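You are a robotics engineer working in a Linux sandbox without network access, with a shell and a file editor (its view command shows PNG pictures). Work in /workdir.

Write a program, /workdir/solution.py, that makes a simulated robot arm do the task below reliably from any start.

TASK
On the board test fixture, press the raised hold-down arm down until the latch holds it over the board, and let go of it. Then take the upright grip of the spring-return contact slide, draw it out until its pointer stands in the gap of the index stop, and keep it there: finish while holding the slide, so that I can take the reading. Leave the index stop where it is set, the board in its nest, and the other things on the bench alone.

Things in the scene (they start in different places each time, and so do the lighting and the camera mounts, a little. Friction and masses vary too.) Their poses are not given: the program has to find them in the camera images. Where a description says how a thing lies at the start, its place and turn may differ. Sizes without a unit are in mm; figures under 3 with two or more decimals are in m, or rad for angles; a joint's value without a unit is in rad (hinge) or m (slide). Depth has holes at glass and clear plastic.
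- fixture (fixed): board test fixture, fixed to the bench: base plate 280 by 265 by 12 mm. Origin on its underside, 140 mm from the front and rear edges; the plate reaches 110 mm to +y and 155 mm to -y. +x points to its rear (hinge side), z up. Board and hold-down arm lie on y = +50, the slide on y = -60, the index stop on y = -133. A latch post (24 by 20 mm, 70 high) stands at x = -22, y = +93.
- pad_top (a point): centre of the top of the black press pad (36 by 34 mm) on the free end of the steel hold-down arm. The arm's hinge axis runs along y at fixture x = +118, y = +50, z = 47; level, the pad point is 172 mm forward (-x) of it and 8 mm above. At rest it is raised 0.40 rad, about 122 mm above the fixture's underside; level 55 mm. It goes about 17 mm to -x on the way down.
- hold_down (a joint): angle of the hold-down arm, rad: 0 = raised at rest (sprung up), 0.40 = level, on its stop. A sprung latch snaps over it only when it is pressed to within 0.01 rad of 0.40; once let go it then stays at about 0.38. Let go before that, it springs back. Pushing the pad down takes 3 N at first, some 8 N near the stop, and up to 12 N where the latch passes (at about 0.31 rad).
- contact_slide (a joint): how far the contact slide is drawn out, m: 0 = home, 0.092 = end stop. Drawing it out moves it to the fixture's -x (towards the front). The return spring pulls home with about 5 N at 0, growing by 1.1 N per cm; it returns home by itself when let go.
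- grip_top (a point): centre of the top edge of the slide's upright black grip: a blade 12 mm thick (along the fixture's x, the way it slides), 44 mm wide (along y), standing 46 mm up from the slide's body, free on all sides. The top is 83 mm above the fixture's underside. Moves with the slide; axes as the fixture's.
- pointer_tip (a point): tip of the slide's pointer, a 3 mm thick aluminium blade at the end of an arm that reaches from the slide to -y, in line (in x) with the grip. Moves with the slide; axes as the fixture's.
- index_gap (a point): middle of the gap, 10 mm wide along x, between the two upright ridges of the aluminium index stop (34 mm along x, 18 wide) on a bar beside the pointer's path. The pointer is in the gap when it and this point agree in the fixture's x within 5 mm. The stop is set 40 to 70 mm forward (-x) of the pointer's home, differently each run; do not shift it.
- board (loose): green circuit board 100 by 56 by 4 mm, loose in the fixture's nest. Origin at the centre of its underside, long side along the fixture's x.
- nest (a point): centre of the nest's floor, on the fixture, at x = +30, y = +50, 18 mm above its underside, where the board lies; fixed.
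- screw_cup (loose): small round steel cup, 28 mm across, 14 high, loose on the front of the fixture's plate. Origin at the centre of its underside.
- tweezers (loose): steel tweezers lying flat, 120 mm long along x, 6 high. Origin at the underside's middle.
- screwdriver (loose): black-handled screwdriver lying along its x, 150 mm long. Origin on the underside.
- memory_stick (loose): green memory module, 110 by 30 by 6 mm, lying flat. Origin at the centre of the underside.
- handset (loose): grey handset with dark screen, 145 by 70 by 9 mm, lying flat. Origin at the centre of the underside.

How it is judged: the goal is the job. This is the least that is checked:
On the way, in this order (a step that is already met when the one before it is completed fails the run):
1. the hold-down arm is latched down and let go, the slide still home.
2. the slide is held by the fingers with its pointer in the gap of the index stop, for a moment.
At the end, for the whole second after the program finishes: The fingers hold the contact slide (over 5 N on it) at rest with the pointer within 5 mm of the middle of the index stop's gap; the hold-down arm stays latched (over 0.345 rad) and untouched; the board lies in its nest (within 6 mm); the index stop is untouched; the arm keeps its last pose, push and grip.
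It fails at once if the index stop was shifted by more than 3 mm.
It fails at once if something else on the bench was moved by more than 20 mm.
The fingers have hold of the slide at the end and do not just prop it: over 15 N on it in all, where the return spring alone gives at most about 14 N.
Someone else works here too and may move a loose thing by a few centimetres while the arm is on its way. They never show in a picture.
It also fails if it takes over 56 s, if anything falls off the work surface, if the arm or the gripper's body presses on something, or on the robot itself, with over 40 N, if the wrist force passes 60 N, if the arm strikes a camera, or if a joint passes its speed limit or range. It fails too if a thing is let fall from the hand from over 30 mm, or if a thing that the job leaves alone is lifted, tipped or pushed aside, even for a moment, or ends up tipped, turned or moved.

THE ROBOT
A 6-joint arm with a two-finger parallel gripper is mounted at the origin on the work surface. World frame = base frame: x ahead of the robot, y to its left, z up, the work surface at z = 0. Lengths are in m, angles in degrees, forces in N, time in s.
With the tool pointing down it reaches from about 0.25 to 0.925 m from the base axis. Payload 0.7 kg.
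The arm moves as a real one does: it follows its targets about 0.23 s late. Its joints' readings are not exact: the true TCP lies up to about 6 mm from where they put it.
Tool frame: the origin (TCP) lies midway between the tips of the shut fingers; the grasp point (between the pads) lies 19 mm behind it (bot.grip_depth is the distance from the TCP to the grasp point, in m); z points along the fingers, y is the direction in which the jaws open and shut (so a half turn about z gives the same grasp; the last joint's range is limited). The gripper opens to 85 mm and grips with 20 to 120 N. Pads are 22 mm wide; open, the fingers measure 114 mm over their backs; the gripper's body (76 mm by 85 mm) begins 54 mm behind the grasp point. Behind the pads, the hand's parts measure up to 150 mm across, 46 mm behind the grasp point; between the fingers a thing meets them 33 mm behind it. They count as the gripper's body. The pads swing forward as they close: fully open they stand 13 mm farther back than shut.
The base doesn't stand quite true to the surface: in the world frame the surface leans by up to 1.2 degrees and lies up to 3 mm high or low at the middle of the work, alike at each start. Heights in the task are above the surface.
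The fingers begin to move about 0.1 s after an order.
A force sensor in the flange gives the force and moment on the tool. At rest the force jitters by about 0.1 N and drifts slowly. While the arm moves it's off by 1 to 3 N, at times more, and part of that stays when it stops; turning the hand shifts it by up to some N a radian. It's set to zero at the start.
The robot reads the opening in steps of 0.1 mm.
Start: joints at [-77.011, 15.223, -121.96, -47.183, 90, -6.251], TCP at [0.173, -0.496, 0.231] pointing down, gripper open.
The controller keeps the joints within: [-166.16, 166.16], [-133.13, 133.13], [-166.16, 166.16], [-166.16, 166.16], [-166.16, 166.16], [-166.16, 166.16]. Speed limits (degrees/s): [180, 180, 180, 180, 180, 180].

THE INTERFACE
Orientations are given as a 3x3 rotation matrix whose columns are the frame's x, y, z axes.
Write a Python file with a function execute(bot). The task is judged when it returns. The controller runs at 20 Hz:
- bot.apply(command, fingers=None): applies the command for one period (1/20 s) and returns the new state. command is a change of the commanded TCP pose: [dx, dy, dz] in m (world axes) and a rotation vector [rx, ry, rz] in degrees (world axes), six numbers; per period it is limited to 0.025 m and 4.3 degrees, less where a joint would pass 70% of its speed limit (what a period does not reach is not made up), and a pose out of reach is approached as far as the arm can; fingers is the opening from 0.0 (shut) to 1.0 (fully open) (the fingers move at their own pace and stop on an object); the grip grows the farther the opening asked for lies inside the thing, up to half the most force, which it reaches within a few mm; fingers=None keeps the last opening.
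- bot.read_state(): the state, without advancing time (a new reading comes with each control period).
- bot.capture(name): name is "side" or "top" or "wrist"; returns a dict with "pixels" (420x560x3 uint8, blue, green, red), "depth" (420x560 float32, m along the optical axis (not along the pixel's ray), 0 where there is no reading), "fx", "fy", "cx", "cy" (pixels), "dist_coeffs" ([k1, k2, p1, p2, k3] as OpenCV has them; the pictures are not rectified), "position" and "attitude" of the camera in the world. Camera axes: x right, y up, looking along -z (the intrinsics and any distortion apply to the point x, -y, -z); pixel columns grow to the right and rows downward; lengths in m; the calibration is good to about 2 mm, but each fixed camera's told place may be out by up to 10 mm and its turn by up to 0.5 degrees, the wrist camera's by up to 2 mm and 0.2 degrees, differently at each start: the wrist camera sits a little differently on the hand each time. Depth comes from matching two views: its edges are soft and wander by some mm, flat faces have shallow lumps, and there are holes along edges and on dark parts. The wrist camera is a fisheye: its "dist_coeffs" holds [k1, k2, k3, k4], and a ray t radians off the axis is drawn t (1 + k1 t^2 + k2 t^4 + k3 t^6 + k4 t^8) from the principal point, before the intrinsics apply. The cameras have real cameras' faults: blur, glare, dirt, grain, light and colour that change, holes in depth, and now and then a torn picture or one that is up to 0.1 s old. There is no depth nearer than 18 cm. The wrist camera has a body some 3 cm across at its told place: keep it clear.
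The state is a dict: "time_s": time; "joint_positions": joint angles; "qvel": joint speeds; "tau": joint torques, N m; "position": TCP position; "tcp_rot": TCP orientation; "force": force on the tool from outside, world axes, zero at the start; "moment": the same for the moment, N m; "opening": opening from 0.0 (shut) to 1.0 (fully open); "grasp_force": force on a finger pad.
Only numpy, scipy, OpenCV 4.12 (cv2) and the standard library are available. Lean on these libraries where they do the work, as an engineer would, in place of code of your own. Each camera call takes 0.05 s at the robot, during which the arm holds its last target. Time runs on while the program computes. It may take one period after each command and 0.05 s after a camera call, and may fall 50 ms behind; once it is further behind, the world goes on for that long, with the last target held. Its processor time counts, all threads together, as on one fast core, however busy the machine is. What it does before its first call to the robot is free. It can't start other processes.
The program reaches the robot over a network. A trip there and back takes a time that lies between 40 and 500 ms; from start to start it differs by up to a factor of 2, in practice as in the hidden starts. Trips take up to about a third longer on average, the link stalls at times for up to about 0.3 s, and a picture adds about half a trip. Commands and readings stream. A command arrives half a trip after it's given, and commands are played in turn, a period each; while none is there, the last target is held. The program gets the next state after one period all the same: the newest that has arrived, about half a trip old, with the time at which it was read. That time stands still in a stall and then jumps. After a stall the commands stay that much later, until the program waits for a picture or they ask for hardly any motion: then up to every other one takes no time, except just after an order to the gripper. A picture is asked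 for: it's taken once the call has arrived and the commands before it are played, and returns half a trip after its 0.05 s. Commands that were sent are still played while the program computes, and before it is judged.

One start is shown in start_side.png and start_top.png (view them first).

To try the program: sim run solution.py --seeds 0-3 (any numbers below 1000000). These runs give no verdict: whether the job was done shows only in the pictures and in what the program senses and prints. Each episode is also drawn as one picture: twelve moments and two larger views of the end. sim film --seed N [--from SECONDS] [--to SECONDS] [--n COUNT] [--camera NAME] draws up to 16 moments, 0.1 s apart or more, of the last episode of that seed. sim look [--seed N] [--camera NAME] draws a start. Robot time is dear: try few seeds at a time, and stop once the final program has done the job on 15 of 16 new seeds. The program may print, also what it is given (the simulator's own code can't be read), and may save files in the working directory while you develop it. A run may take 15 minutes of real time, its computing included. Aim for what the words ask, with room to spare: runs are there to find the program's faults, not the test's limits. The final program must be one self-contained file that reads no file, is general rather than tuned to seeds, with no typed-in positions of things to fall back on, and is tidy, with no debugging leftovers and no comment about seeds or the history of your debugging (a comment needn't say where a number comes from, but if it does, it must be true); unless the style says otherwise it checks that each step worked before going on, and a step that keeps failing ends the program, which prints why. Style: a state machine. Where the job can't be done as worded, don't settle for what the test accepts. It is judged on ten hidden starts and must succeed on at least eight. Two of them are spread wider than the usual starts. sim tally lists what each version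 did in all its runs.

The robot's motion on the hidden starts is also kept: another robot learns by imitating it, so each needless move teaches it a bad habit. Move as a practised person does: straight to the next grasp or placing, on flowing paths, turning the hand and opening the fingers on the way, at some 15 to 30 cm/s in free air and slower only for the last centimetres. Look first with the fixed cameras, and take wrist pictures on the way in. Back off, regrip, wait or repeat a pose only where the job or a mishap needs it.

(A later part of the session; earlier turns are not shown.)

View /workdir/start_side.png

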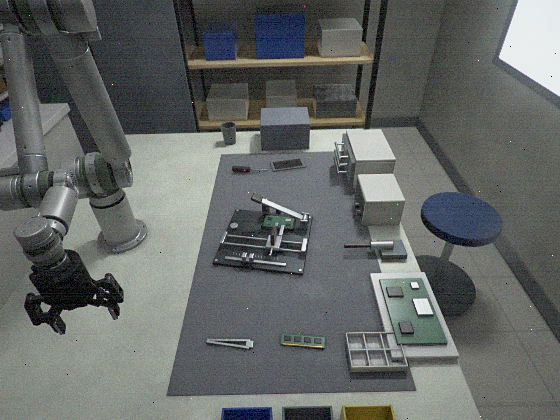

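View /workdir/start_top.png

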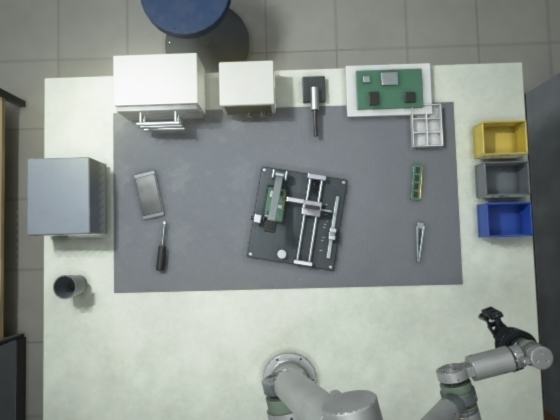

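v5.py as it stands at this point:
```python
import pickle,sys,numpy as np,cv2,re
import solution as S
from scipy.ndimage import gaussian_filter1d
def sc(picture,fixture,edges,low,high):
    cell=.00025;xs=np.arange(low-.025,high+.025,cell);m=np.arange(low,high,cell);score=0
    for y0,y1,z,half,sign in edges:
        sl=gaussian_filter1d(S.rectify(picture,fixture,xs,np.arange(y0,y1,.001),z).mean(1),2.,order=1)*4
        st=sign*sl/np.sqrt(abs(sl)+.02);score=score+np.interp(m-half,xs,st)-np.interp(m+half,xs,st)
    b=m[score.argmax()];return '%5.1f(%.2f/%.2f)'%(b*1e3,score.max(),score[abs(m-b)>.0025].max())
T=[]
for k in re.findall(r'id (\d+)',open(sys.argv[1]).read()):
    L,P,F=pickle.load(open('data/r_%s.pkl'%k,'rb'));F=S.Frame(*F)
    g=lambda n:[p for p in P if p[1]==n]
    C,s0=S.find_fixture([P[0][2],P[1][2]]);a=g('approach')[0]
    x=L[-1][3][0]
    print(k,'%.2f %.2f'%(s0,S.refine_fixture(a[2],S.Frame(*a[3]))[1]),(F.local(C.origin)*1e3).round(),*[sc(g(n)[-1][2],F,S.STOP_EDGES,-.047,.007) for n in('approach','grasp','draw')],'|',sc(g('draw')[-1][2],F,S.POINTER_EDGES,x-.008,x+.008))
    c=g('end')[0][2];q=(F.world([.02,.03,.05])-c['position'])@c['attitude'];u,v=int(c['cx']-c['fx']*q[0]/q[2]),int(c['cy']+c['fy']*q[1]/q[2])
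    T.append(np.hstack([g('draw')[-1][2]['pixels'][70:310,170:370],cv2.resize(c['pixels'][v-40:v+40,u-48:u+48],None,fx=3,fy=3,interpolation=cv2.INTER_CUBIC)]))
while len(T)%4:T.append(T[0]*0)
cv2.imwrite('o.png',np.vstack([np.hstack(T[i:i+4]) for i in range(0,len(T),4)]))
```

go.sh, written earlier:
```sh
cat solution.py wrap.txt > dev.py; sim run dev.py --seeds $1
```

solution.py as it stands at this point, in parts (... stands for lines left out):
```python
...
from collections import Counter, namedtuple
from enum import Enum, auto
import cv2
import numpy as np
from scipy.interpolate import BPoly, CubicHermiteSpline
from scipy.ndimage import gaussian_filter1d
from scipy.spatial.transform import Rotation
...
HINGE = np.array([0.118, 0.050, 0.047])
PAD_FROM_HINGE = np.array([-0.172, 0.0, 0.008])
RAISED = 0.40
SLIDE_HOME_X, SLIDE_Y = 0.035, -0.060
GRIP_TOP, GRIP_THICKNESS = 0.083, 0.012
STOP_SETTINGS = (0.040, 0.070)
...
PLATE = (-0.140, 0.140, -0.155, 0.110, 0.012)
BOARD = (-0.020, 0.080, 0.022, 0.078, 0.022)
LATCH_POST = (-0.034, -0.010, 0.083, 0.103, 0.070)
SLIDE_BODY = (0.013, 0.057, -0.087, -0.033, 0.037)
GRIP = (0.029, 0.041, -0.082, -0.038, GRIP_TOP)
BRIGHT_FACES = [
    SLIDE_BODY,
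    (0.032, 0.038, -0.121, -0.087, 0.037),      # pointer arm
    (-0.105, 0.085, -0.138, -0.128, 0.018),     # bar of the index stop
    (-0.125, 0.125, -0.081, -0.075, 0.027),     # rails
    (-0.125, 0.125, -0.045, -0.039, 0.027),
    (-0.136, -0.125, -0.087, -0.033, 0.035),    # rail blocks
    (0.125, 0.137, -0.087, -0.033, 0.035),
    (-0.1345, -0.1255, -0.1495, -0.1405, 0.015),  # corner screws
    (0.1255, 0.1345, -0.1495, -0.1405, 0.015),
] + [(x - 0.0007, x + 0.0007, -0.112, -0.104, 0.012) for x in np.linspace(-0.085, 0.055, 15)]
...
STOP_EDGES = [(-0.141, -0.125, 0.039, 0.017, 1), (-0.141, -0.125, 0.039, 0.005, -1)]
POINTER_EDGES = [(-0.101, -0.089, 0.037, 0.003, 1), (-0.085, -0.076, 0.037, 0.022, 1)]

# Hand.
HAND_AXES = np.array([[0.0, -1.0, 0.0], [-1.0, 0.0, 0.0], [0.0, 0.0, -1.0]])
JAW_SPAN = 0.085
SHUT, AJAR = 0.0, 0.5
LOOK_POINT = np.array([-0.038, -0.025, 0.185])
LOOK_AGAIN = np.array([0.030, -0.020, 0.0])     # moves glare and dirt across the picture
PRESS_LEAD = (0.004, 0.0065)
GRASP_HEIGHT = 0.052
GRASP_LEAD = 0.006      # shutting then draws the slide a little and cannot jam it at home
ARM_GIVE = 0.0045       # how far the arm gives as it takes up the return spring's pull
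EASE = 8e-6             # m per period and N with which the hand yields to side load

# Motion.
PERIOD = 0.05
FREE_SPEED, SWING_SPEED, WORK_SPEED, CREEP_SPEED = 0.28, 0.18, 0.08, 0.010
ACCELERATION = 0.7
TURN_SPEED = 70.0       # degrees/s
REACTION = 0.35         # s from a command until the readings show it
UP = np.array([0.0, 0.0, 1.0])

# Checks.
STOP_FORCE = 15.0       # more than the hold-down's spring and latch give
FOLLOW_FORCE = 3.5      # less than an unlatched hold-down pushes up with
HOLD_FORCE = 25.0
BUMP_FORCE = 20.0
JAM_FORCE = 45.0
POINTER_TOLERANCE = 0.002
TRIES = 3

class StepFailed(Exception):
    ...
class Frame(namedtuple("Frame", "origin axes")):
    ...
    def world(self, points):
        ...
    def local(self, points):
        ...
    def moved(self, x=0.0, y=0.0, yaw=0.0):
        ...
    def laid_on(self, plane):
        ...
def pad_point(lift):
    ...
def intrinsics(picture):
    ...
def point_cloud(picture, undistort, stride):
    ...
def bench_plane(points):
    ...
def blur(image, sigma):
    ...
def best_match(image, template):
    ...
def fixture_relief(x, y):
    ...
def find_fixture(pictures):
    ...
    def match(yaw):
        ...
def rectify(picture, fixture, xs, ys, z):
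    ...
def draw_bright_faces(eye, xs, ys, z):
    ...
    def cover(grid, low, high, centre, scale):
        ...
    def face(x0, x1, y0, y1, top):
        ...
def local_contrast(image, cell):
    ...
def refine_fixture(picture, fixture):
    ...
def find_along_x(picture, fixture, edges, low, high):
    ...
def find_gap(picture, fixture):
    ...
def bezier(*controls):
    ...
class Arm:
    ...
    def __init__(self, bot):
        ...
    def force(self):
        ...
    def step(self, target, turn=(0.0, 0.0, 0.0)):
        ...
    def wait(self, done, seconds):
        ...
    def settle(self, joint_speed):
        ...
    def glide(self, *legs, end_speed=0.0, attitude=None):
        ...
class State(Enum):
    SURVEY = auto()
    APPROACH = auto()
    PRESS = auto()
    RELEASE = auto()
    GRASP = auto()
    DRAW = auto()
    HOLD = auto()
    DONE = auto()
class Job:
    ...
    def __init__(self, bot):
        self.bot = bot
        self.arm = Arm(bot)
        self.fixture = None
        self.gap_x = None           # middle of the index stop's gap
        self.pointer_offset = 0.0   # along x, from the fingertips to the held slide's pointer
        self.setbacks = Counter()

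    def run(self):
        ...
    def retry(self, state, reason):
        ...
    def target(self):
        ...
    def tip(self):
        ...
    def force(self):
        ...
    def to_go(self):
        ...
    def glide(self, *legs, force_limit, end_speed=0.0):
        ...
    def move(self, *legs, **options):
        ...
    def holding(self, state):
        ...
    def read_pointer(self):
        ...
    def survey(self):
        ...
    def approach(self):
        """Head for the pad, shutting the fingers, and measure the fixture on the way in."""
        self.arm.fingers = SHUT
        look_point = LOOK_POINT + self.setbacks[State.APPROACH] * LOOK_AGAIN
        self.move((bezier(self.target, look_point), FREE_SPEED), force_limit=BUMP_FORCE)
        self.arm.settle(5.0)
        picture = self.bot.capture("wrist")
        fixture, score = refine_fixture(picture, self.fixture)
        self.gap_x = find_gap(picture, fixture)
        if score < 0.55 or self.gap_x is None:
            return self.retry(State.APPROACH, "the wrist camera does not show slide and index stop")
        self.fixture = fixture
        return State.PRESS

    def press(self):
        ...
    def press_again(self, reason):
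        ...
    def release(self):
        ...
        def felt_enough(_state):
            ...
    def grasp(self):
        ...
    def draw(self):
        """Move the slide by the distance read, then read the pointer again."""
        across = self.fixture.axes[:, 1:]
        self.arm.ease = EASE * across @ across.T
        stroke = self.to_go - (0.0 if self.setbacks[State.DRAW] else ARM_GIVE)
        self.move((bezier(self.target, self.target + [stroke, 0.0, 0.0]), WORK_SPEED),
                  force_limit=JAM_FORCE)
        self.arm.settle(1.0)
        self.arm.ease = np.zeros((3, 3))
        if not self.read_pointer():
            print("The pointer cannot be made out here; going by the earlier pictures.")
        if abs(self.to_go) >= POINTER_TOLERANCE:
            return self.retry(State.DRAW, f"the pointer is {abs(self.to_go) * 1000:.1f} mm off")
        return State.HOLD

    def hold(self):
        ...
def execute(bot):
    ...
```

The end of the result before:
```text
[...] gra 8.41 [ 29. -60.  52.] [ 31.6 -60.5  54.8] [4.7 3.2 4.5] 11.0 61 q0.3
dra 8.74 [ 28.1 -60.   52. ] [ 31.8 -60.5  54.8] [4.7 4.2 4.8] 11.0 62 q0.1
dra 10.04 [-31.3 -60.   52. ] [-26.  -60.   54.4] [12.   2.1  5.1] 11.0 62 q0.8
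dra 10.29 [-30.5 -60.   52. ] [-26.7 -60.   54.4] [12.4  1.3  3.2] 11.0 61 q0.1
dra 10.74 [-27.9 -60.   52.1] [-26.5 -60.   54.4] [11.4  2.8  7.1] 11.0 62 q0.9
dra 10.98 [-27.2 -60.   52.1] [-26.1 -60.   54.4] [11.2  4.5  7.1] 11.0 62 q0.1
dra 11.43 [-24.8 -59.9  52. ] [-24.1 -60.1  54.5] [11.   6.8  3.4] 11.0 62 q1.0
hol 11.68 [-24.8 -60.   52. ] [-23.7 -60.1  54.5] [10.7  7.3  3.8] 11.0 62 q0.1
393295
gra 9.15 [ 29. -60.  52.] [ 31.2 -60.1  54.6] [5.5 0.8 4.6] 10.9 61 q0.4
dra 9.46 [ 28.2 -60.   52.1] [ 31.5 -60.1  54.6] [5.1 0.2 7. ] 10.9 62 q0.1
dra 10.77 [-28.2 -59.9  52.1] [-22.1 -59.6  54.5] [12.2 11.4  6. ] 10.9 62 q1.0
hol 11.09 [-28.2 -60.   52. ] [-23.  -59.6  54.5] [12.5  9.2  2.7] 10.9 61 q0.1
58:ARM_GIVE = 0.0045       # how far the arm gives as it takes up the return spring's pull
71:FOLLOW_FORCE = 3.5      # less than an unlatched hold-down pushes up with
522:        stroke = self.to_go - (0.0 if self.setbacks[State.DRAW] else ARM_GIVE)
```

```bash
cd /workdir; python3 - <<'E' && sed -n '1,80p;255,600p' solution.py
s=open('solution.py').read()
def rep(a,b):
    global s
    assert s.count(a)==1,a
    s=s.replace(a,b)
rep("ARM_GIVE = 0.0045","ARM_GIVE = 0.0023")
rep("FOLLOW_FORCE = 3.5","FOLLOW_FORCE = 3.0")
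rep("        stroke = self.to_go - (0.0 if self.setbacks[State.DRAW] else ARM_GIVE)\n",
"""        stroke = self.to_go
        if self.last_stroke is None:
            stroke -= ARM_GIVE
        elif stroke * self.last_stroke < 0:
            stroke += np.copysign(ARM_SLACK, stroke)
        self.last_stroke = stroke
""")
rep("        self.setbacks = Counter()","        self.last_stroke = None\n        self.setbacks = Counter()")
rep("\nEASE = ","\nARM_SLACK = 0.0028      # motion lost to friction when the draw reverses\nEASE = ")
rep("PRESS_LEAD = (0.004, 0.0065)","PRESS_LEAD = (0.004, 0.0065)    # of the target below the fingertips, at first and at most")
rep("        if score < 0.55 or self.gap_x is None:\n","        if score < 0.5 or self.gap_x is None:\n")
open('solution.py','w').write(s)
E
```

```text
"""Latch the hold-down arm of the board test fixture, then draw the contact slide
out to the index stop and hold it there.

States: SURVEY -> APPROACH -> PRESS -> RELEASE -> GRASP -> DRAW -> HOLD.

The hand keeps one attitude at the fixture: fingers down, jaws along the slide's travel,
wrist camera over the index stop. Lengths are in m and, unless named otherwise, in the
fixture's frame.
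"""
from collections import Counter, namedtuple
from enum import Enum, auto

import cv2
import numpy as np
from scipy.interpolate import BPoly, CubicHermiteSpline
from scipy.ndimage import gaussian_filter1d
from scipy.spatial.transform import Rotation

# Fixture geometry.
HINGE = np.array([0.118, 0.050, 0.047])
PAD_FROM_HINGE = np.array([-0.172, 0.0, 0.008])
RAISED = 0.40
SLIDE_HOME_X, SLIDE_Y = 0.035, -0.060
GRIP_TOP, GRIP_THICKNESS = 0.083, 0.012
STOP_SETTINGS = (0.040, 0.070)

# Level faces as (x0, x1, y0, y1, z).
PLATE = (-0.140, 0.140, -0.155, 0.110, 0.012)
BOARD = (-0.020, 0.080, 0.022, 0.078, 0.022)
LATCH_POST = (-0.034, -0.010, 0.083, 0.103, 0.070)
SLIDE_BODY = (0.013, 0.057, -0.087, -0.033, 0.037)
GRIP = (0.029, 0.041, -0.082, -0.038, GRIP_TOP)
BRIGHT_FACES = [
    SLIDE_BODY,
    (0.032, 0.038, -0.121, -0.087, 0.037),      # pointer arm
    (-0.105, 0.085, -0.138, -0.128, 0.018),     # bar of the index stop
    (-0.125, 0.125, -0.081, -0.075, 0.027),     # rails
    (-0.125, 0.125, -0.045, -0.039, 0.027),
    (-0.136, -0.125, -0.087, -0.033, 0.035),    # rail blocks
    (0.125, 0.137, -0.087, -0.033, 0.035),
    (-0.1345, -0.1255, -0.1495, -0.1405, 0.015),  # corner screws
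    (0.1255, 0.1345, -0.1495, -0.1405, 0.015),
] + [(x - 0.0007, x + 0.0007, -0.112, -0.104, 0.012) for x in np.linspace(-0.085, 0.055, 15)]

# Brightness steps along x as (y0, y1, z, half width, +1 if bright inside or -1 if dark).
STOP_EDGES = [(-0.141, -0.125, 0.039, 0.017, 1), (-0.141, -0.125, 0.039, 0.005, -1)]
POINTER_EDGES = [(-0.101, -0.089, 0.037, 0.003, 1), (-0.085, -0.076, 0.037, 0.022, 1)]

# Hand.
HAND_AXES = np.array([[0.0, -1.0, 0.0], [-1.0, 0.0, 0.0], [0.0, 0.0, -1.0]])
JAW_SPAN = 0.085
SHUT, AJAR = 0.0, 0.5
LOOK_POINT = np.array([-0.038, -0.025, 0.185])
LOOK_AGAIN = np.array([0.030, -0.020, 0.0])     # moves glare and dirt across the picture
PRESS_LEAD = (0.004, 0.0065)    # of the target below the fingertips, at first and at most
GRASP_HEIGHT = 0.052
GRASP_LEAD = 0.006      # shutting then draws the slide a little and cannot jam it at home
ARM_GIVE = 0.0023       # how far the arm gives as it takes up the return spring's pull
ARM_SLACK = 0.0028      # motion lost to friction when the draw reverses
EASE = 8e-6             # m per period and N with which the hand yields to side load

# Motion.
PERIOD = 0.05
FREE_SPEED, SWING_SPEED, WORK_SPEED, CREEP_SPEED = 0.28, 0.18, 0.08, 0.010
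ACCELERATION = 0.7
TURN_SPEED = 70.0       # degrees/s
REACTION = 0.35         # s from a command until the readings show it
UP = np.array([0.0, 0.0, 1.0])

# Checks.
STOP_FORCE = 15.0       # more than the hold-down's spring and latch give
FOLLOW_FORCE = 3.0      # less than an unlatched hold-down pushes up with
HOLD_FORCE = 25.0
BUMP_FORCE = 20.0
JAM_FORCE = 45.0
POINTER_TOLERANCE = 0.002
TRIES = 3


class StepFailed(Exception):
        profile = rectify(picture, fixture, xs, np.arange(y0, y1, 0.001), z).mean(axis=1)
        slope = gaussian_filter1d(profile, 2.0, order=1) * 0.001 / cell
        step = sign * slope / np.sqrt(np.abs(slope) + 0.02)
        score += np.interp(middles - half, xs, step) - np.interp(middles + half, xs, step)
    return middles[score.argmax()] if score.max() > 0.45 else None


def find_gap(picture, fixture):
    return find_along_x(picture, fixture, STOP_EDGES, SLIDE_HOME_X - STOP_SETTINGS[1] - 0.012,
                        SLIDE_HOME_X - STOP_SETTINGS[0] + 0.012)


# ------------------------------------------------------------------------- motion

def bezier(*controls):
    return BPoly(np.array(controls)[:, None], [0, 1])(np.linspace(0, 1, 100))


class Arm:
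    """Streams smooth paths to the robot and keeps track of the commanded pose (world frame)."""

    def __init__(self, bot):
        self.bot = bot
        self.state = bot.read_state()
        self.target = np.array(self.state["position"])
        self.attitude = np.array(self.state["tcp_rot"])
        self.speed = 0.0
        self.fingers = None
        self.force_zero = np.zeros(3)
        self.ease = np.zeros((3, 3))    # force to drift per period, on top of the target

    @property
    def force(self):
        return self.state["force"] - self.force_zero

    def step(self, target, turn=(0.0, 0.0, 0.0)):
        shift = target - self.target + self.ease @ self.force
        self.state = self.bot.apply(np.concatenate([shift, turn]), self.fingers)
        self.speed = np.linalg.norm(target - self.target) / PERIOD
        self.target = target

    def wait(self, done, seconds):
        """Hold the target until done(state); False if the time runs out first."""
        for _ in range(round(seconds / PERIOD)):
            self.step(self.target)
            if done(self.state):
                return True
        return False

    def settle(self, joint_speed):
        """Let the arm catch up with its target until no joint is faster than this."""
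        self.wait(lambda state: False, REACTION - PERIOD)
        self.wait(lambda state: np.abs(state["qvel"]).max() < joint_speed, 1.0)

    def glide(self, *legs, end_speed=0.0, attitude=None):
        """Run through the legs, each (points, speed), without stopping; yields every period."""
        points = np.vstack([self.target] + [leg[1:] for leg, _ in legs])
        limit = np.concatenate([[self.speed]] + [np.full(len(leg) - 1, v) for leg, v in legs])
        limit[-1] = end_speed
        along = np.append(0.0, np.cumsum(np.linalg.norm(np.diff(points, axis=0), axis=1)))
        if along[-1] < 1e-4:
            return
        gain = 2 * ACCELERATION * np.abs(along[:, None] - along)
        speed = np.sqrt(np.min(limit ** 2 + gain, axis=1))
        times = np.append(0.0, np.cumsum(2 * np.diff(along) / (speed[1:] + speed[:-1])))
        ticks = np.linspace(0, times[-1], max(1, round(times[-1] / PERIOD)) + 1)
        reached = CubicHermiteSpline(times, along, speed)(ticks)
        turn = np.zeros(3)
        if attitude is not None:
            turn = Rotation.from_matrix(attitude @ self.attitude.T).as_rotvec(degrees=True)
        turned = np.minimum(reached / along[len(legs[0][0]) - 1], 1.0)
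        for distance, share in zip(reached[1:], np.diff(turned)):
            # The turn is made on the first leg, which is slowed where the turn needs more time.
            parts = int(np.linalg.norm(turn * share) / (TURN_SPEED * PERIOD)) + 1
            goal = [np.interp(distance, along, axis) for axis in points.T]
            for target in np.linspace(self.target, goal, parts + 1)[1:]:
                part = Rotation.from_rotvec(turn * share / parts, degrees=True)
                self.attitude = part.as_matrix() @ self.attitude
                self.step(target, part.as_rotvec(degrees=True))
                yield


# ------------------------------------------------------------------ state machine

class State(Enum):
    SURVEY = auto()
    APPROACH = auto()
    PRESS = auto()
    RELEASE = auto()
    GRASP = auto()
    DRAW = auto()
    HOLD = auto()
    DONE = auto()


class Job:
    """Each state's method does its step, checks it and returns the next state."""

    def __init__(self, bot):
        self.bot = bot
        self.arm = Arm(bot)
        self.fixture = None
        self.gap_x = None           # middle of the index stop's gap
        self.pointer_offset = 0.0   # along x, from the fingertips to the held slide's pointer
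        self.last_stroke = None
        self.setbacks = Counter()

    def run(self):
        steps = {State.SURVEY: self.survey, State.APPROACH: self.approach, State.PRESS: self.press,
                 State.RELEASE: self.release, State.GRASP: self.grasp, State.DRAW: self.draw,
                 State.HOLD: self.hold}
        state = State.SURVEY
        try:
            while state is not State.DONE:
                state = steps[state]()
        except StepFailed as reason:
            print(f"Stopped in {state.name}: {reason}.")
        else:
            print(f"Hold-down latched; holding the slide with the pointer "
                  f"{abs(self.to_go) * 1000:.1f} mm from the middle of the gap.")

    def retry(self, state, reason):
        self.setbacks[state] += 1
        if self.setbacks[state] >= TRIES:
            raise StepFailed(reason)
        print(f"Repeating {state.name}: {reason}.")
        return state

    @property
    def target(self):
        return self.fixture.local(self.arm.target)

    @property
    def tip(self):
        return self.fixture.local(self.arm.state["position"])

    @property
    def force(self):
        return self.arm.force @ self.fixture.axes

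    @property
    def to_go(self):
        """Along x, from the held slide's pointer to the gap."""
        return self.gap_x - self.tip[0] - self.pointer_offset

    def glide(self, *legs, force_limit, end_speed=0.0):
        """Arm.glide in the fixture's frame, hand squared to the fixture, guarded by force."""
        legs = [(self.fixture.world(points), speed) for points, speed in legs]
        for _ in self.arm.glide(*legs, end_speed=end_speed, attitude=self.fixture.axes @ HAND_AXES):
            load = np.linalg.norm(self.force)
            if load > force_limit:
                relief = self.fixture.world(self.tip + 0.005 * self.force / load)
                for target in np.linspace(self.arm.target, relief, 5)[1:]:
                    self.arm.step(target)
                raise StepFailed(f"the hand met an unexpected force of {load:.0f} N")
            yield

    def move(self, *legs, **options):
        for _ in self.glide(*legs, **options):
            pass

    def holding(self, state):
        return (state["grasp_force"] > HOLD_FORCE
                and abs(state["opening"] * JAW_SPAN - GRIP_THICKNESS) < 0.005)

    def read_pointer(self):
        """Update pointer and gap from the wrist camera; False if it gives no steady reading.

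        A reading counts if it agrees with what was known or with another reading."""
        known = [(self.pointer_offset, self.gap_x)]
        for _ in range(TRIES):
            picture = self.bot.capture("wrist")
            self.arm.state = self.bot.read_state()
            hand_x = self.tip[0]
            pointer = find_along_x(picture, self.fixture, POINTER_EDGES, hand_x - 0.008, hand_x + 0.008)
            gap = find_gap(picture, self.fixture)
            if pointer is None or gap is None:
                continue
            reading = (pointer - hand_x, gap)
            if any(np.allclose(reading, other, atol=0.003) for other in known):
                self.pointer_offset, self.gap_x = reading
                return True
            known.append(reading)
        return False

    def survey(self):
        """Find the fixture roughly with the fixed cameras."""
        self.fixture, score = find_fixture([self.bot.capture(name) for name in ("top", "side")])
        if score < 0.7:
            return self.retry(State.SURVEY, "the fixed cameras do not show the fixture")
        return State.APPROACH

    def approach(self):
        """Head for the pad, shutting the fingers, and measure the fixture on the way in."""
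        self.arm.fingers = SHUT
        look_point = LOOK_POINT + self.setbacks[State.APPROACH] * LOOK_AGAIN
        self.move((bezier(self.target, look_point), FREE_SPEED), force_limit=BUMP_FORCE)
        self.arm.settle(5.0)
        picture = self.bot.capture("wrist")
        fixture, score = refine_fixture(picture, self.fixture)
        self.gap_x = find_gap(picture, fixture)
        if score < 0.5 or self.gap_x is None:
            return self.retry(State.APPROACH, "the wrist camera does not show slide and index stop")
        self.fixture = fixture
        return State.PRESS

    def press(self):
        """Follow the pad's arc down with the shut fingertips until the arm is felt on its stop."""
        self.arm.fingers = SHUT
        arc = np.array([pad_point(lift) for lift in np.linspace(RAISED + 0.06, 0.0, 100)])
        lead_in = bezier(self.target, arc[0] + [0.005, 0.0, 0.045], arc[0])
        free = [self.arm.state["force"] for _ in
                self.glide((lead_in, FREE_SPEED), force_limit=JAM_FORCE, end_speed=WORK_SPEED)]
        self.arm.force_zero = np.median(free, axis=0)
        self.move((arc, WORK_SPEED), force_limit=JAM_FORCE, end_speed=CREEP_SPEED)
        # The push is set by how far the target leads the fingertips, so late readings cannot raise it.
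        for lead in np.linspace(*PRESS_LEAD, round(3.0 / PERIOD)):
            if self.force[2] > STOP_FORCE and self.tip[2] < pad_point(0.04)[2]:
                return State.RELEASE
            if self.tip[2] < pad_point(-0.05)[2]:
                break
            drop = np.clip(self.target[2] - self.tip[2] + lead, 0.0, CREEP_SPEED * PERIOD)
            self.arm.step(self.fixture.world(self.target - drop * UP))
        return self.press_again("the hold-down arm was not felt on its stop")

    def press_again(self, reason):
        self.move((bezier(self.target, self.target + 0.06 * UP, LOOK_POINT), SWING_SPEED),
                  force_limit=JAM_FORCE)
        self.retry(State.PRESS, reason)
        return State.APPROACH

    def release(self):
        """Lift off and swing over to the grip. An unlatched arm would follow the fingers up."""
        start, over_grip = self.target, np.array([SLIDE_HOME_X - GRASP_LEAD, SLIDE_Y, GRIP_TOP + 0.005])
        swing = bezier(start, start + 0.085 * UP, over_grip + 0.050 * UP, over_grip)
        pushes = []

        def felt_enough(_state):
            if len(pushes) < 3 and self.tip[2] > pad_point(0.06)[2]:
                pushes.append(self.force[2])
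            return len(pushes) == 3

        for _ in self.glide((swing, SWING_SPEED), force_limit=JAM_FORCE, end_speed=WORK_SPEED):
            if self.target[1] < SLIDE_Y / 2 and self.arm.fingers == SHUT:
                if not self.arm.wait(felt_enough, 2.0):
                    raise StepFailed("the hand does not rise from the pad")
            if felt_enough(self.arm.state):
                if np.median(pushes) > FOLLOW_FORCE:
                    return self.press_again("the latch did not catch the hold-down arm")
                self.arm.fingers = AJAR
        return State.GRASP

    def grasp(self):
        """Lower the open fingers over the grip and shut them on its faces."""
        above = self.target
        self.move((bezier(above, [*above[:2], GRASP_HEIGHT]), WORK_SPEED), force_limit=BUMP_FORCE)
        self.arm.fingers = SHUT
        if self.arm.wait(self.holding, 2.0):
            self.read_pointer()
            return State.DRAW
        self.arm.fingers = AJAR
        self.arm.wait(lambda state: state["opening"] > 0.9 * AJAR, 1.5)
        self.move((bezier(self.target, above), WORK_SPEED), force_limit=JAM_FORCE)
        return self.retry(State.GRASP, "the fingers did not get hold of the grip")

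    def draw(self):
        """Move the slide by the distance read, then read the pointer again."""
        across = self.fixture.axes[:, 1:]
        self.arm.ease = EASE * across @ across.T
        stroke = self.to_go
        if self.last_stroke is None:
            stroke -= ARM_GIVE
        elif stroke * self.last_stroke < 0:
            stroke += np.copysign(ARM_SLACK, stroke)
        self.last_stroke = stroke
        self.move((bezier(self.target, self.target + [stroke, 0.0, 0.0]), WORK_SPEED),
                  force_limit=JAM_FORCE)
        self.arm.settle(1.0)
        self.arm.ease = np.zeros((3, 3))
        if not self.read_pointer():
            print("The pointer cannot be made out here; going by the earlier pictures.")
        if abs(self.to_go) >= POINTER_TOLERANCE:
            return self.retry(State.DRAW, f"the pointer is {abs(self.to_go) * 1000:.1f} mm off")
        return State.HOLD

    def hold(self):
        """Finish at rest with the grip firmly between the fingers."""
        if not self.arm.wait(lambda state: self.holding(state) and np.abs(state["qvel"]).max() < 0.5, 2.0):
            raise StepFailed("the slide is not held firmly at rest")
        return State.DONE


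def execute(bot):
    cv2.setNumThreads(1)
    Job(bot).run()
```

```bash
cd /workdir; python3 - <<'E' && sh go.sh 100-115 > a.txt; grep -v "drawn\|printed" a.txt; python3 v5.py a.txt
s=open('solution.py').read()
import re
def rep(a,b):
    global s
    assert s.count(a)==1,a
    s=s.replace(a,b)
def block(a,b,new):
    global s
    i=s.index(a);j=s.index(b,i);s=s[:i]+new+s[j:]
block("    def glide(self, *legs, end_speed","\n\n# ------------------------------------------------------------------ state",'''    def glide(self, points, attitude, top_speed, end_speed):
        """Run along the points from the present speed, turning on the way; yields every period."""
        along = np.append(0.0, np.cumsum(np.linalg.norm(np.diff(points, axis=0), axis=1)))
        length = along[-1]
        if length < 1e-4:
            return
        turn = Rotation.from_matrix(attitude @ self.attitude.T).as_rotvec(degrees=True)
        limit = np.full(len(points), length / max(length / top_speed, np.linalg.norm(turn) / TURN_SPEED))
        limit[0], limit[-1] = self.speed, end_speed
        speed = np.sqrt(np.min(limit ** 2 + 2 * ACCELERATION * np.abs(along[:, None] - along), axis=1))
        times = np.append(0.0, np.cumsum(2 * np.diff(along) / (speed[1:] + speed[:-1])))
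        ticks = np.linspace(0, times[-1], max(1, round(times[-1] / PERIOD)) + 1)
        reached = CubicHermiteSpline(times, along, speed)(ticks)
        for distance, share in zip(reached[1:], np.diff(reached) / length):
            self.attitude = Rotation.from_rotvec(turn * share, degrees=True).as_matrix() @ self.attitude
            self.step(np.array([np.interp(distance, along, axis) for axis in points.T]), turn * share)
            yield
''')
rep("def glide(self, *legs, force_limit,","def glide(self, points, speed, force_limit=JAM_FORCE,")
block("        legs = [(self","            load =","        attitude = self.fixture.axes @ HAND_AXES\n        for _ in self.arm.glide(self.fixture.world(points), attitude, speed, end_speed):\n")
rep("move(self, *legs, **","move(self, points, speed, **");rep("self.glide(*legs, **","self.glide(points, speed, **")
s=re.sub(r"self\.(move|glide)\(\((.*?_SPEED)\)",r"self.\1(\2",s)
s=re.sub(r"(_SPEED),\s+force_limit=JAM_FORCE",r"\1",s)
rep("pad_point(0.04)","pad_point(0.03)")
rep("        if score < 0.5 or","        if score < CLOSE_MATCH[self.setbacks[State.APPROACH]] or")
rep("score < 0.7:","score < ROUGH_MATCH:")
rep("TRIES = 3\n","TRIES = 3\nROUGH_MATCH = 0.7\nCLOSE_MATCH = (0.62, 0.52, 0.45)    # per try: where glare persists, a weaker match has to do\n")
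rep('''its stop."""
        self.arm.fingers = SHUT
''','''its stop."""
''')
rep("    def press_again(self, reason):\n",'    def press_again(self, reason):\n        """Rise clear of the pad and start over from a fresh wrist picture."""\n')
open('solution.py','w').write(s)
E
```

View /workdir/o.png

```text
seed 100: ran (12.17 s, 0.05 s of it while the program computed)
  peaks (forces smoothed over 0.04 s; joint_speed as a share of its limit): {'wrist_N': 31.84, 'joint_speed': 0.33}
    Hold-down latched; holding the slide with the pointer 1.9 mm from the middle of the gap.
    id 403055 pose [0.486 0.134 0.005] -21 gap -12.5 pics 6 minz 52.1 Fz 30.4 rise [-0.6, -1.0, -1.2] endF [10.9  7.5  3.5] grip 61
       graspF [ 7.3 -0.8  2.1] sag g 1.9 e 6.1 off 0.5 togo -1.9 npress 56
seed 101: ran (11.78 s)
  peaks (forces smoothed over 0.04 s; joint_speed as a share of its limit): {'wrist_N': 33.13, 'joint_speed': 0.23}
    Hold-down latched; holding the slide with the pointer 0.9 mm from the middle of the gap.
    id 388718 pose [ 0.561 -0.026  0.002] 5 gap -25.0 pics 6 minz 52.4 Fz 30.4 rise [-1.5, -0.5, 0.2] endF [12.2  0.5  0.2] grip 61
       graspF [5.5 5.8 3.8] sag g 2.0 e 5.6 off 0.3 togo -0.9 npress 55
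seed 102: ran (10.8 s)
  peaks (forces smoothed over 0.04 s; joint_speed as a share of its limit): {'wrist_N': 26.79, 'joint_speed': 0.3}
    Hold-down latched; holding the slide with the pointer 0.7 mm from the middle of the gap.
    id 386916 pose [ 0.473 -0.064 -0.003] -9 gap -15.7 pics 6 minz 57.2 Fz 25.2 rise [-1.2, -0.6, -0.2] endF [11.7  1.   2.8] grip 61
       graspF [5.1 5.5 3.8] sag g 2.4 e 4.2 off 0.3 togo 0.7 npress 49
seed 103: ran (12.5 s)
  peaks (forces smoothed over 0.04 s; joint_speed as a share of its limit): {'wrist_N': 36.99, 'joint_speed': 0.19}
    Hold-down latched; holding the slide with the pointer 1.6 mm from the middle of the gap.
    id 395217 pose [ 0.572 -0.106  0.   ] 18 gap -27.0 pics 6 minz 52.5 Fz 34.3 rise [-0.2, 0.2, -0.5] endF [12.8  0.8  1.4] grip 61
       graspF [6.4 7.6 5.5] sag g 1.5 e 5.7 off -0.5 togo -1.6 npress 59
seed 104: ran (11.77 s)
  peaks (forces smoothed over 0.04 s; joint_speed as a share of its limit): {'wrist_N': 31.74, 'joint_speed': 0.31}
    Hold-down latched; holding the slide with the pointer 0.5 mm from the middle of the gap.
    id 408294 pose [0.525 0.018 0.002] -17 gap -20.7 pics 6 minz 53.0 Fz 29.1 rise [-0.6, -0.2, 0.0] endF [12.2  9.6  2.7] grip 61
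       graspF [ 7.6  0.5 -0.6] sag g 2.0 e 4.7 off 1.0 togo -0.5 npress 55
seed 105: ran (12.22 s)
  peaks (forces smoothed over 0.04 s; joint_speed as a share of its limit): {'wrist_N': 32.29, 'joint_speed': 0.24}
    Hold-down latched; holding the slide with the pointer 0.4 mm from the middle of the gap.
    id 383588 pose [0.58  0.019 0.003] 1 gap -27.2 pics 6 minz 52.6 Fz 29.5 rise [-1.1, -0.2, -0.1] endF [12.9  1.8  3.4] grip 61
       graspF [ 3.8  5.2 13.8] sag g 2.7 e 5.7 off -1.2 togo -0.4 npress 55
seed 106: ran (11.56 s)
  peaks (forces smoothed over 0.04 s; joint_speed as a share of its limit): {'wrist_N': 28.57, 'joint_speed': 0.23}
    Hold-down latched; holding the slide with the pointer 1.2 mm from the middle of the gap.
    id 382243 pose [ 0.589 -0.043  0.001] -1 gap -6.7 pics 6 minz 53.8 Fz 27.3 rise [-0.5, 0.0, -0.2] endF [11.4  1.3  5.5] grip 62
       graspF [7.7 4.4 0.2] sag g 2.1 e 5.8 off 0.8 togo -1.2 npress 57
seed 107: ran (12.17 s)
  peaks (forces smoothed over 0.04 s; joint_speed as a share of its limit): {'wrist_N': 30.42, 'joint_speed': 0.23}
    Hold-down latched; holding the slide with the pointer 1.6 mm from the middle of the gap.
    id 377841 pose [ 0.492 -0.085  0.001] 12 gap -11.7 pics 6 minz 53.1 Fz 28.8 rise [-1.6, -0.9, -1.2] endF [10.5  1.8  2.7] grip 61
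       graspF [5.4 7.5 6.6] sag g 2.0 e 5.4 off -0.2 togo -1.6 npress 63
seed 108: ran (11.58 s)
  peaks (forces smoothed over 0.04 s; joint_speed as a share of its limit): {'wrist_N': 29.25, 'joint_speed': 0.28}
    Hold-down latched; holding the slide with the pointer 0.9 mm from the middle of the gap.
    id 405769 pose [ 0.521 -0.001  0.   ] -6 gap -21.5 pics 6 minz 55.1 Fz 26.5 rise [-0.7, -0.2, -0.4] endF [12.3  2.   2. ] grip 61
       graspF [4.9 2.9 8.5] sag g 2.4 e 4.4 off 0.5 togo 0.9 npress 54
seed 109: ran (11.64 s)
  peaks (forces smoothed over 0.04 s; joint_speed as a share of its limit): {'wrist_N': 31.15, 'joint_speed': 0.29}
    Hold-down latched; holding the slide with the pointer 0.4 mm from the middle of the gap.
    id 390828 pose [0.501 0.071 0.003] -8 gap -19.7 pics 6 minz 53.6 Fz 28.0 rise [-0.7, -0.6, -0.2] endF [12.3 10.9  4.1] grip 61
       graspF [ 3.9  0.9 17.2] sag g 2.4 e 5.1 off -1.5 togo 0.4 npress 55
seed 110: ran (11.52 s)
  peaks (forces smoothed over 0.04 s; joint_speed as a share of its limit): {'wrist_N': 30.46, 'joint_speed': 0.25}
    Hold-down latched; holding the slide with the pointer 0.5 mm from the middle of the gap.
    id 386119 pose [0.553 0.022 0.003] 1 gap -13.0 pics 6 minz 52.7 Fz 29.3 rise [-1.5, -0.9, -0.6] endF [11.3  2.2  5.2] grip 62
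       graspF [4.9 4.6 1.8] sag g 2.9 e 5.4 off 0.3 togo -0.5 npress 55
seed 111: ran (11.38 s)
  peaks (forces smoothed over 0.04 s; joint_speed as a share of its limit): {'wrist_N': 28.96, 'joint_speed': 0.26}
    Hold-down latched; holding the slide with the pointer 0.6 mm from the middle of the gap.
    id 415329 pose [ 0.452 -0.147 -0.001] 9 gap -26.5 pics 6 minz 53.7 Fz 27.8 rise [-0.9, -0.4, -0.5] endF [12.6  1.5  1. ] grip 60
       graspF [5.2 7.9 7.4] sag g 1.8 e 5.1 off 0.0 togo -0.6 npress 61
seed 112: ran (11.72 s)
  peaks (forces smoothed over 0.04 s; joint_speed as a share of its limit): {'wrist_N': 32.42, 'joint_speed': 0.3}
    Hold-down latched; holding the slide with the pointer 1.9 mm from the middle of the gap.
    id 377155 pose [0.578 0.014 0.004] -22 gap -29.7 pics 6 minz 51.6 Fz 28.8 rise [-0.6, -0.3, -0.0] endF [13.  10.2  3.3] grip 61
       graspF [4.7 1.4 5.6] sag g 2.3 e 6.1 off -0.7 togo -1.9 npress 56
seed 113: ran (11.49 s)
  peaks (forces smoothed over 0.04 s; joint_speed as a share of its limit): {'wrist_N': 27.4, 'joint_speed': 0.24}
    Hold-down latched; holding the slide with the pointer 0.9 mm from the middle of the gap.
    id 388853 pose [ 0.477 -0.149 -0.001] 6 gap -23.0 pics 6 minz 53.7 Fz 26.2 rise [-1.1, -1.0, -0.5] endF [12.4  1.1  0.8] grip 60
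       graspF [ 3.7  9.  15.8] sag g 1.8 e 5.4 off 0.3 togo -0.9 npress 61
seed 114: ran (10.94 s)
  peaks (forces smoothed over 0.04 s; joint_speed as a share of its limit): {'wrist_N': 32.02, 'joint_speed': 0.2}
    Hold-down latched; holding the slide with the pointer 1.7 mm from the middle of the gap.
    id 409301 pose [ 0.57  -0.174 -0.003] 11 gap -5.2 pics 6 minz 54.6 Fz 30.1 rise [-1.3, -0.6, -1.1] endF [10.3  3.7  5.5] grip 62
       graspF [4.8 7.5 6. ] sag g 1.4 e 5.8 off 0.3 togo -1.7 npress 51
seed 115: ran (12.27 s)
  peaks (forces smoothed over 0.04 s; joint_speed as a share of its limit): {'wrist_N': 26.7, 'joint_speed': 0.21}
    Hold-down latched; holding the slide with the pointer 0.5 mm from the middle of the gap.
    id 373896 pose [0.549 0.069 0.001] 16 gap -10.7 pics 6 minz 55.7 Fz 24.9 rise [-1.1, -0.2, -0.4] endF [11.   1.7  3.9] grip 61
       graspF [4.9 5.1 8.3] sag g 2.1 e 5.2 off 0.5 togo -0.5 npress 54
16 run
403055 0.94 0.76 [  5. -13.  -2.] -13.0(2.46/1.30) -12.7(1.98/0.87) -12.5(2.63/1.42) | -10.6(2.45/0.09)
388718 0.93 0.80 [ 3. -4. -3.] -25.2(2.26/1.12) -25.5(1.82/1.33) -25.0(2.23/1.31) | -24.1(2.52/0.18)
386916 0.92 0.80 [6. 5. 2.] -15.7(1.64/0.91) -16.0(1.55/0.98) -15.7(1.98/1.15) | -16.4(1.93/0.49)
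395217 0.92 0.80 [ 1. 10.  9.] -27.2(1.93/1.00) -27.2(1.71/1.15) -27.0(2.09/1.12) | -25.4(2.71/-0.08)
408294 0.93 0.79 [-10.   3.   1.] -21.2(1.76/0.96) -21.0(1.40/0.80) -20.7(1.57/0.92) | -20.3(2.28/0.01)
383588 0.91 0.69 [14. 11.  1.] -27.2(2.36/1.08) -27.5(1.94/1.22) -27.2(2.16/1.10) | -26.8(2.70/0.13)
382243 0.93 0.80 [ 5. -5. -1.]  -6.7(1.85/0.92)  -7.0(1.35/0.71)  -6.7(2.02/1.34) |  -5.5(1.66/0.53)
377841 0.93 0.77 [ -2. -11.  -0.] -11.7(2.28/1.16) -11.5(1.96/0.77) -11.7(2.43/1.31) | -10.2(2.71/-0.11)
405769 0.93 0.68 [ 8. -4.  9.] -22.0(2.27/1.37) -22.0(2.18/1.38) -21.5(2.48/1.69) | -22.4(3.07/0.04)
390828 0.92 0.79 [  4. -11.   3.] -20.5(2.05/1.13) -20.5(1.45/1.03) -19.7(1.92/1.18) | -19.9(2.58/0.06)
386119 0.92 0.80 [-13.  -4.   3.] -13.2(1.19/0.69) -12.7(0.84/0.52) -13.0(1.31/0.73) | -12.5(2.29/0.10)
415329 0.93 0.78 [  2. -15.   6.] -26.7(2.26/1.21) -27.2(2.06/1.38) -26.5(2.38/1.25) | -25.9(2.37/0.21)
377155 0.90 0.75 [ 6. 13.  5.] -29.7(2.52/1.23) -29.5(1.12/0.99) -29.7(2.51/1.28) | -27.9(2.82/-0.02)
388853 0.93 0.80 [ 9. -2. -1.] -23.7(2.47/1.25) -23.5(1.48/0.95) -23.0(2.48/1.32) | -22.1(2.63/0.20)
409301 0.91 0.78 [-1. -6.  9.]  -5.2(1.91/1.12)  -5.7(1.58/0.78)  -5.2(2.06/1.25) |  -3.6(2.31/0.19)
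373896 0.92 0.71 [4. 2. 5.] -10.5(2.09/1.20) -11.0(2.01/1.19) -10.7(2.42/1.76) | -10.2(2.85/0.32)
```

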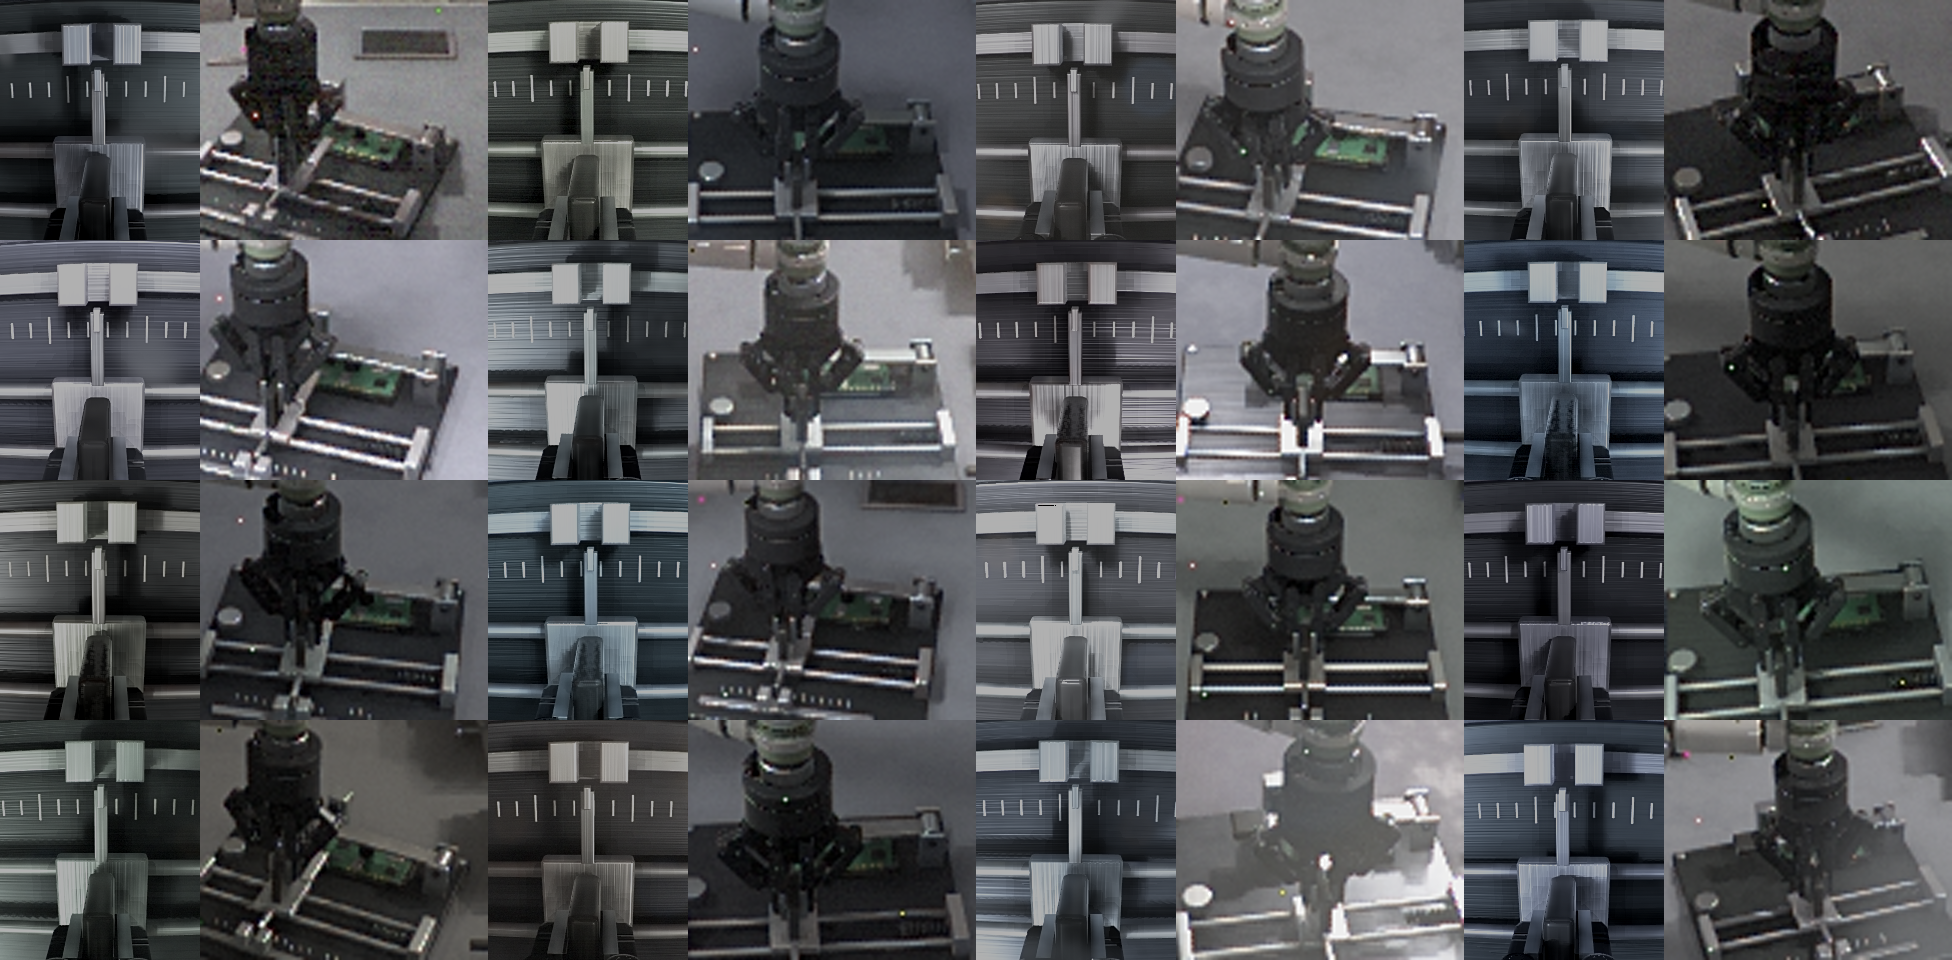

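```bash
cd /workdir; sim run solution.py --seeds 200 | tee b.txt; cp $(grep -o '/workdir/pics/[^ ]*png' b.txt) o.png; sim tally; grep -n "open(\|pickle\|seed" solution.py; rm -rf data cap*.py v*.py t.py tri.py lg.py fault.py dev.py wrap.txt go.sh a.txt b.txt __pycache__
```

View /workdir/o.png

```text
seed 200: ran (11.34 s)
  peaks (forces smoothed over 0.04 s; joint_speed as a share of its limit): {'wrist_N': 28.77, 'joint_speed': 0.31}
  printed:
    Hold-down latched; holding the slide with the pointer 1.3 mm from the middle of the gap.
seed 200 drawn, picture: /workdir/pics/film_43_200.png
1 run
version 1, cap.py: 4 runs, on seeds 0-3; peak wrist force 0 N, highest fall 0 mm, largest shift of a thing to be left alone 0 mm
version 2, cap2.py: 4 runs, on seeds 2-5; peak wrist force 1 N, highest fall 0 mm, largest shift of a thing to be left alone 0 mm
version 3, dev.py: 2 runs, on seeds 0-1; peak wrist force 42 N, highest fall 0 mm, largest shift of a thing to be left alone 0 mm
version 4, dev.py: 6 runs, on seeds 0-5; peak wrist force 34 N, highest fall 0 mm, largest shift of a thing to be left alone 0 mm
version 5, fault.py: 2 runs, on seeds 0-1; peak wrist force 35 N, highest fall 0 mm, largest shift of a thing to be left alone 0 mm
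version 6, dev.py: 8 runs, on seeds 10-17; peak wrist force 33 N, highest fall 0 mm, largest shift of a thing to be left alone 0 mm
version 7, dev.py: 16 runs, on seeds 100-115; peak wrist force 37 N, highest fall 0 mm, largest shift of a thing to be left alone 0 mm
version 8, solution.py as it stands: 1 runs, on seeds 200; peak wrist force 29 N, highest fall 0 mm, largest shift of a thing to be left alone 0 mm
```

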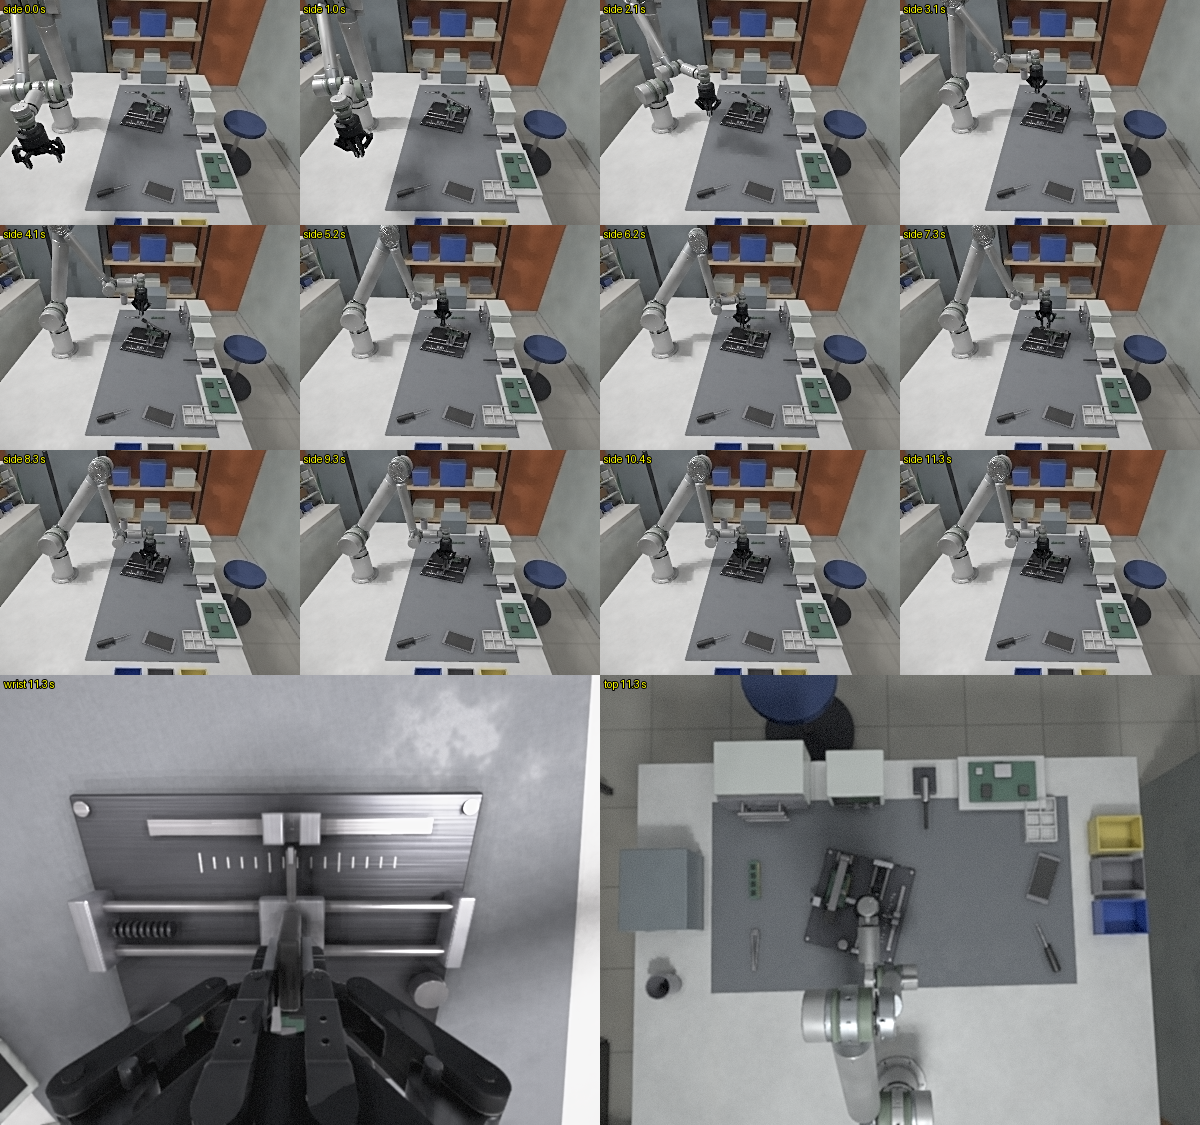

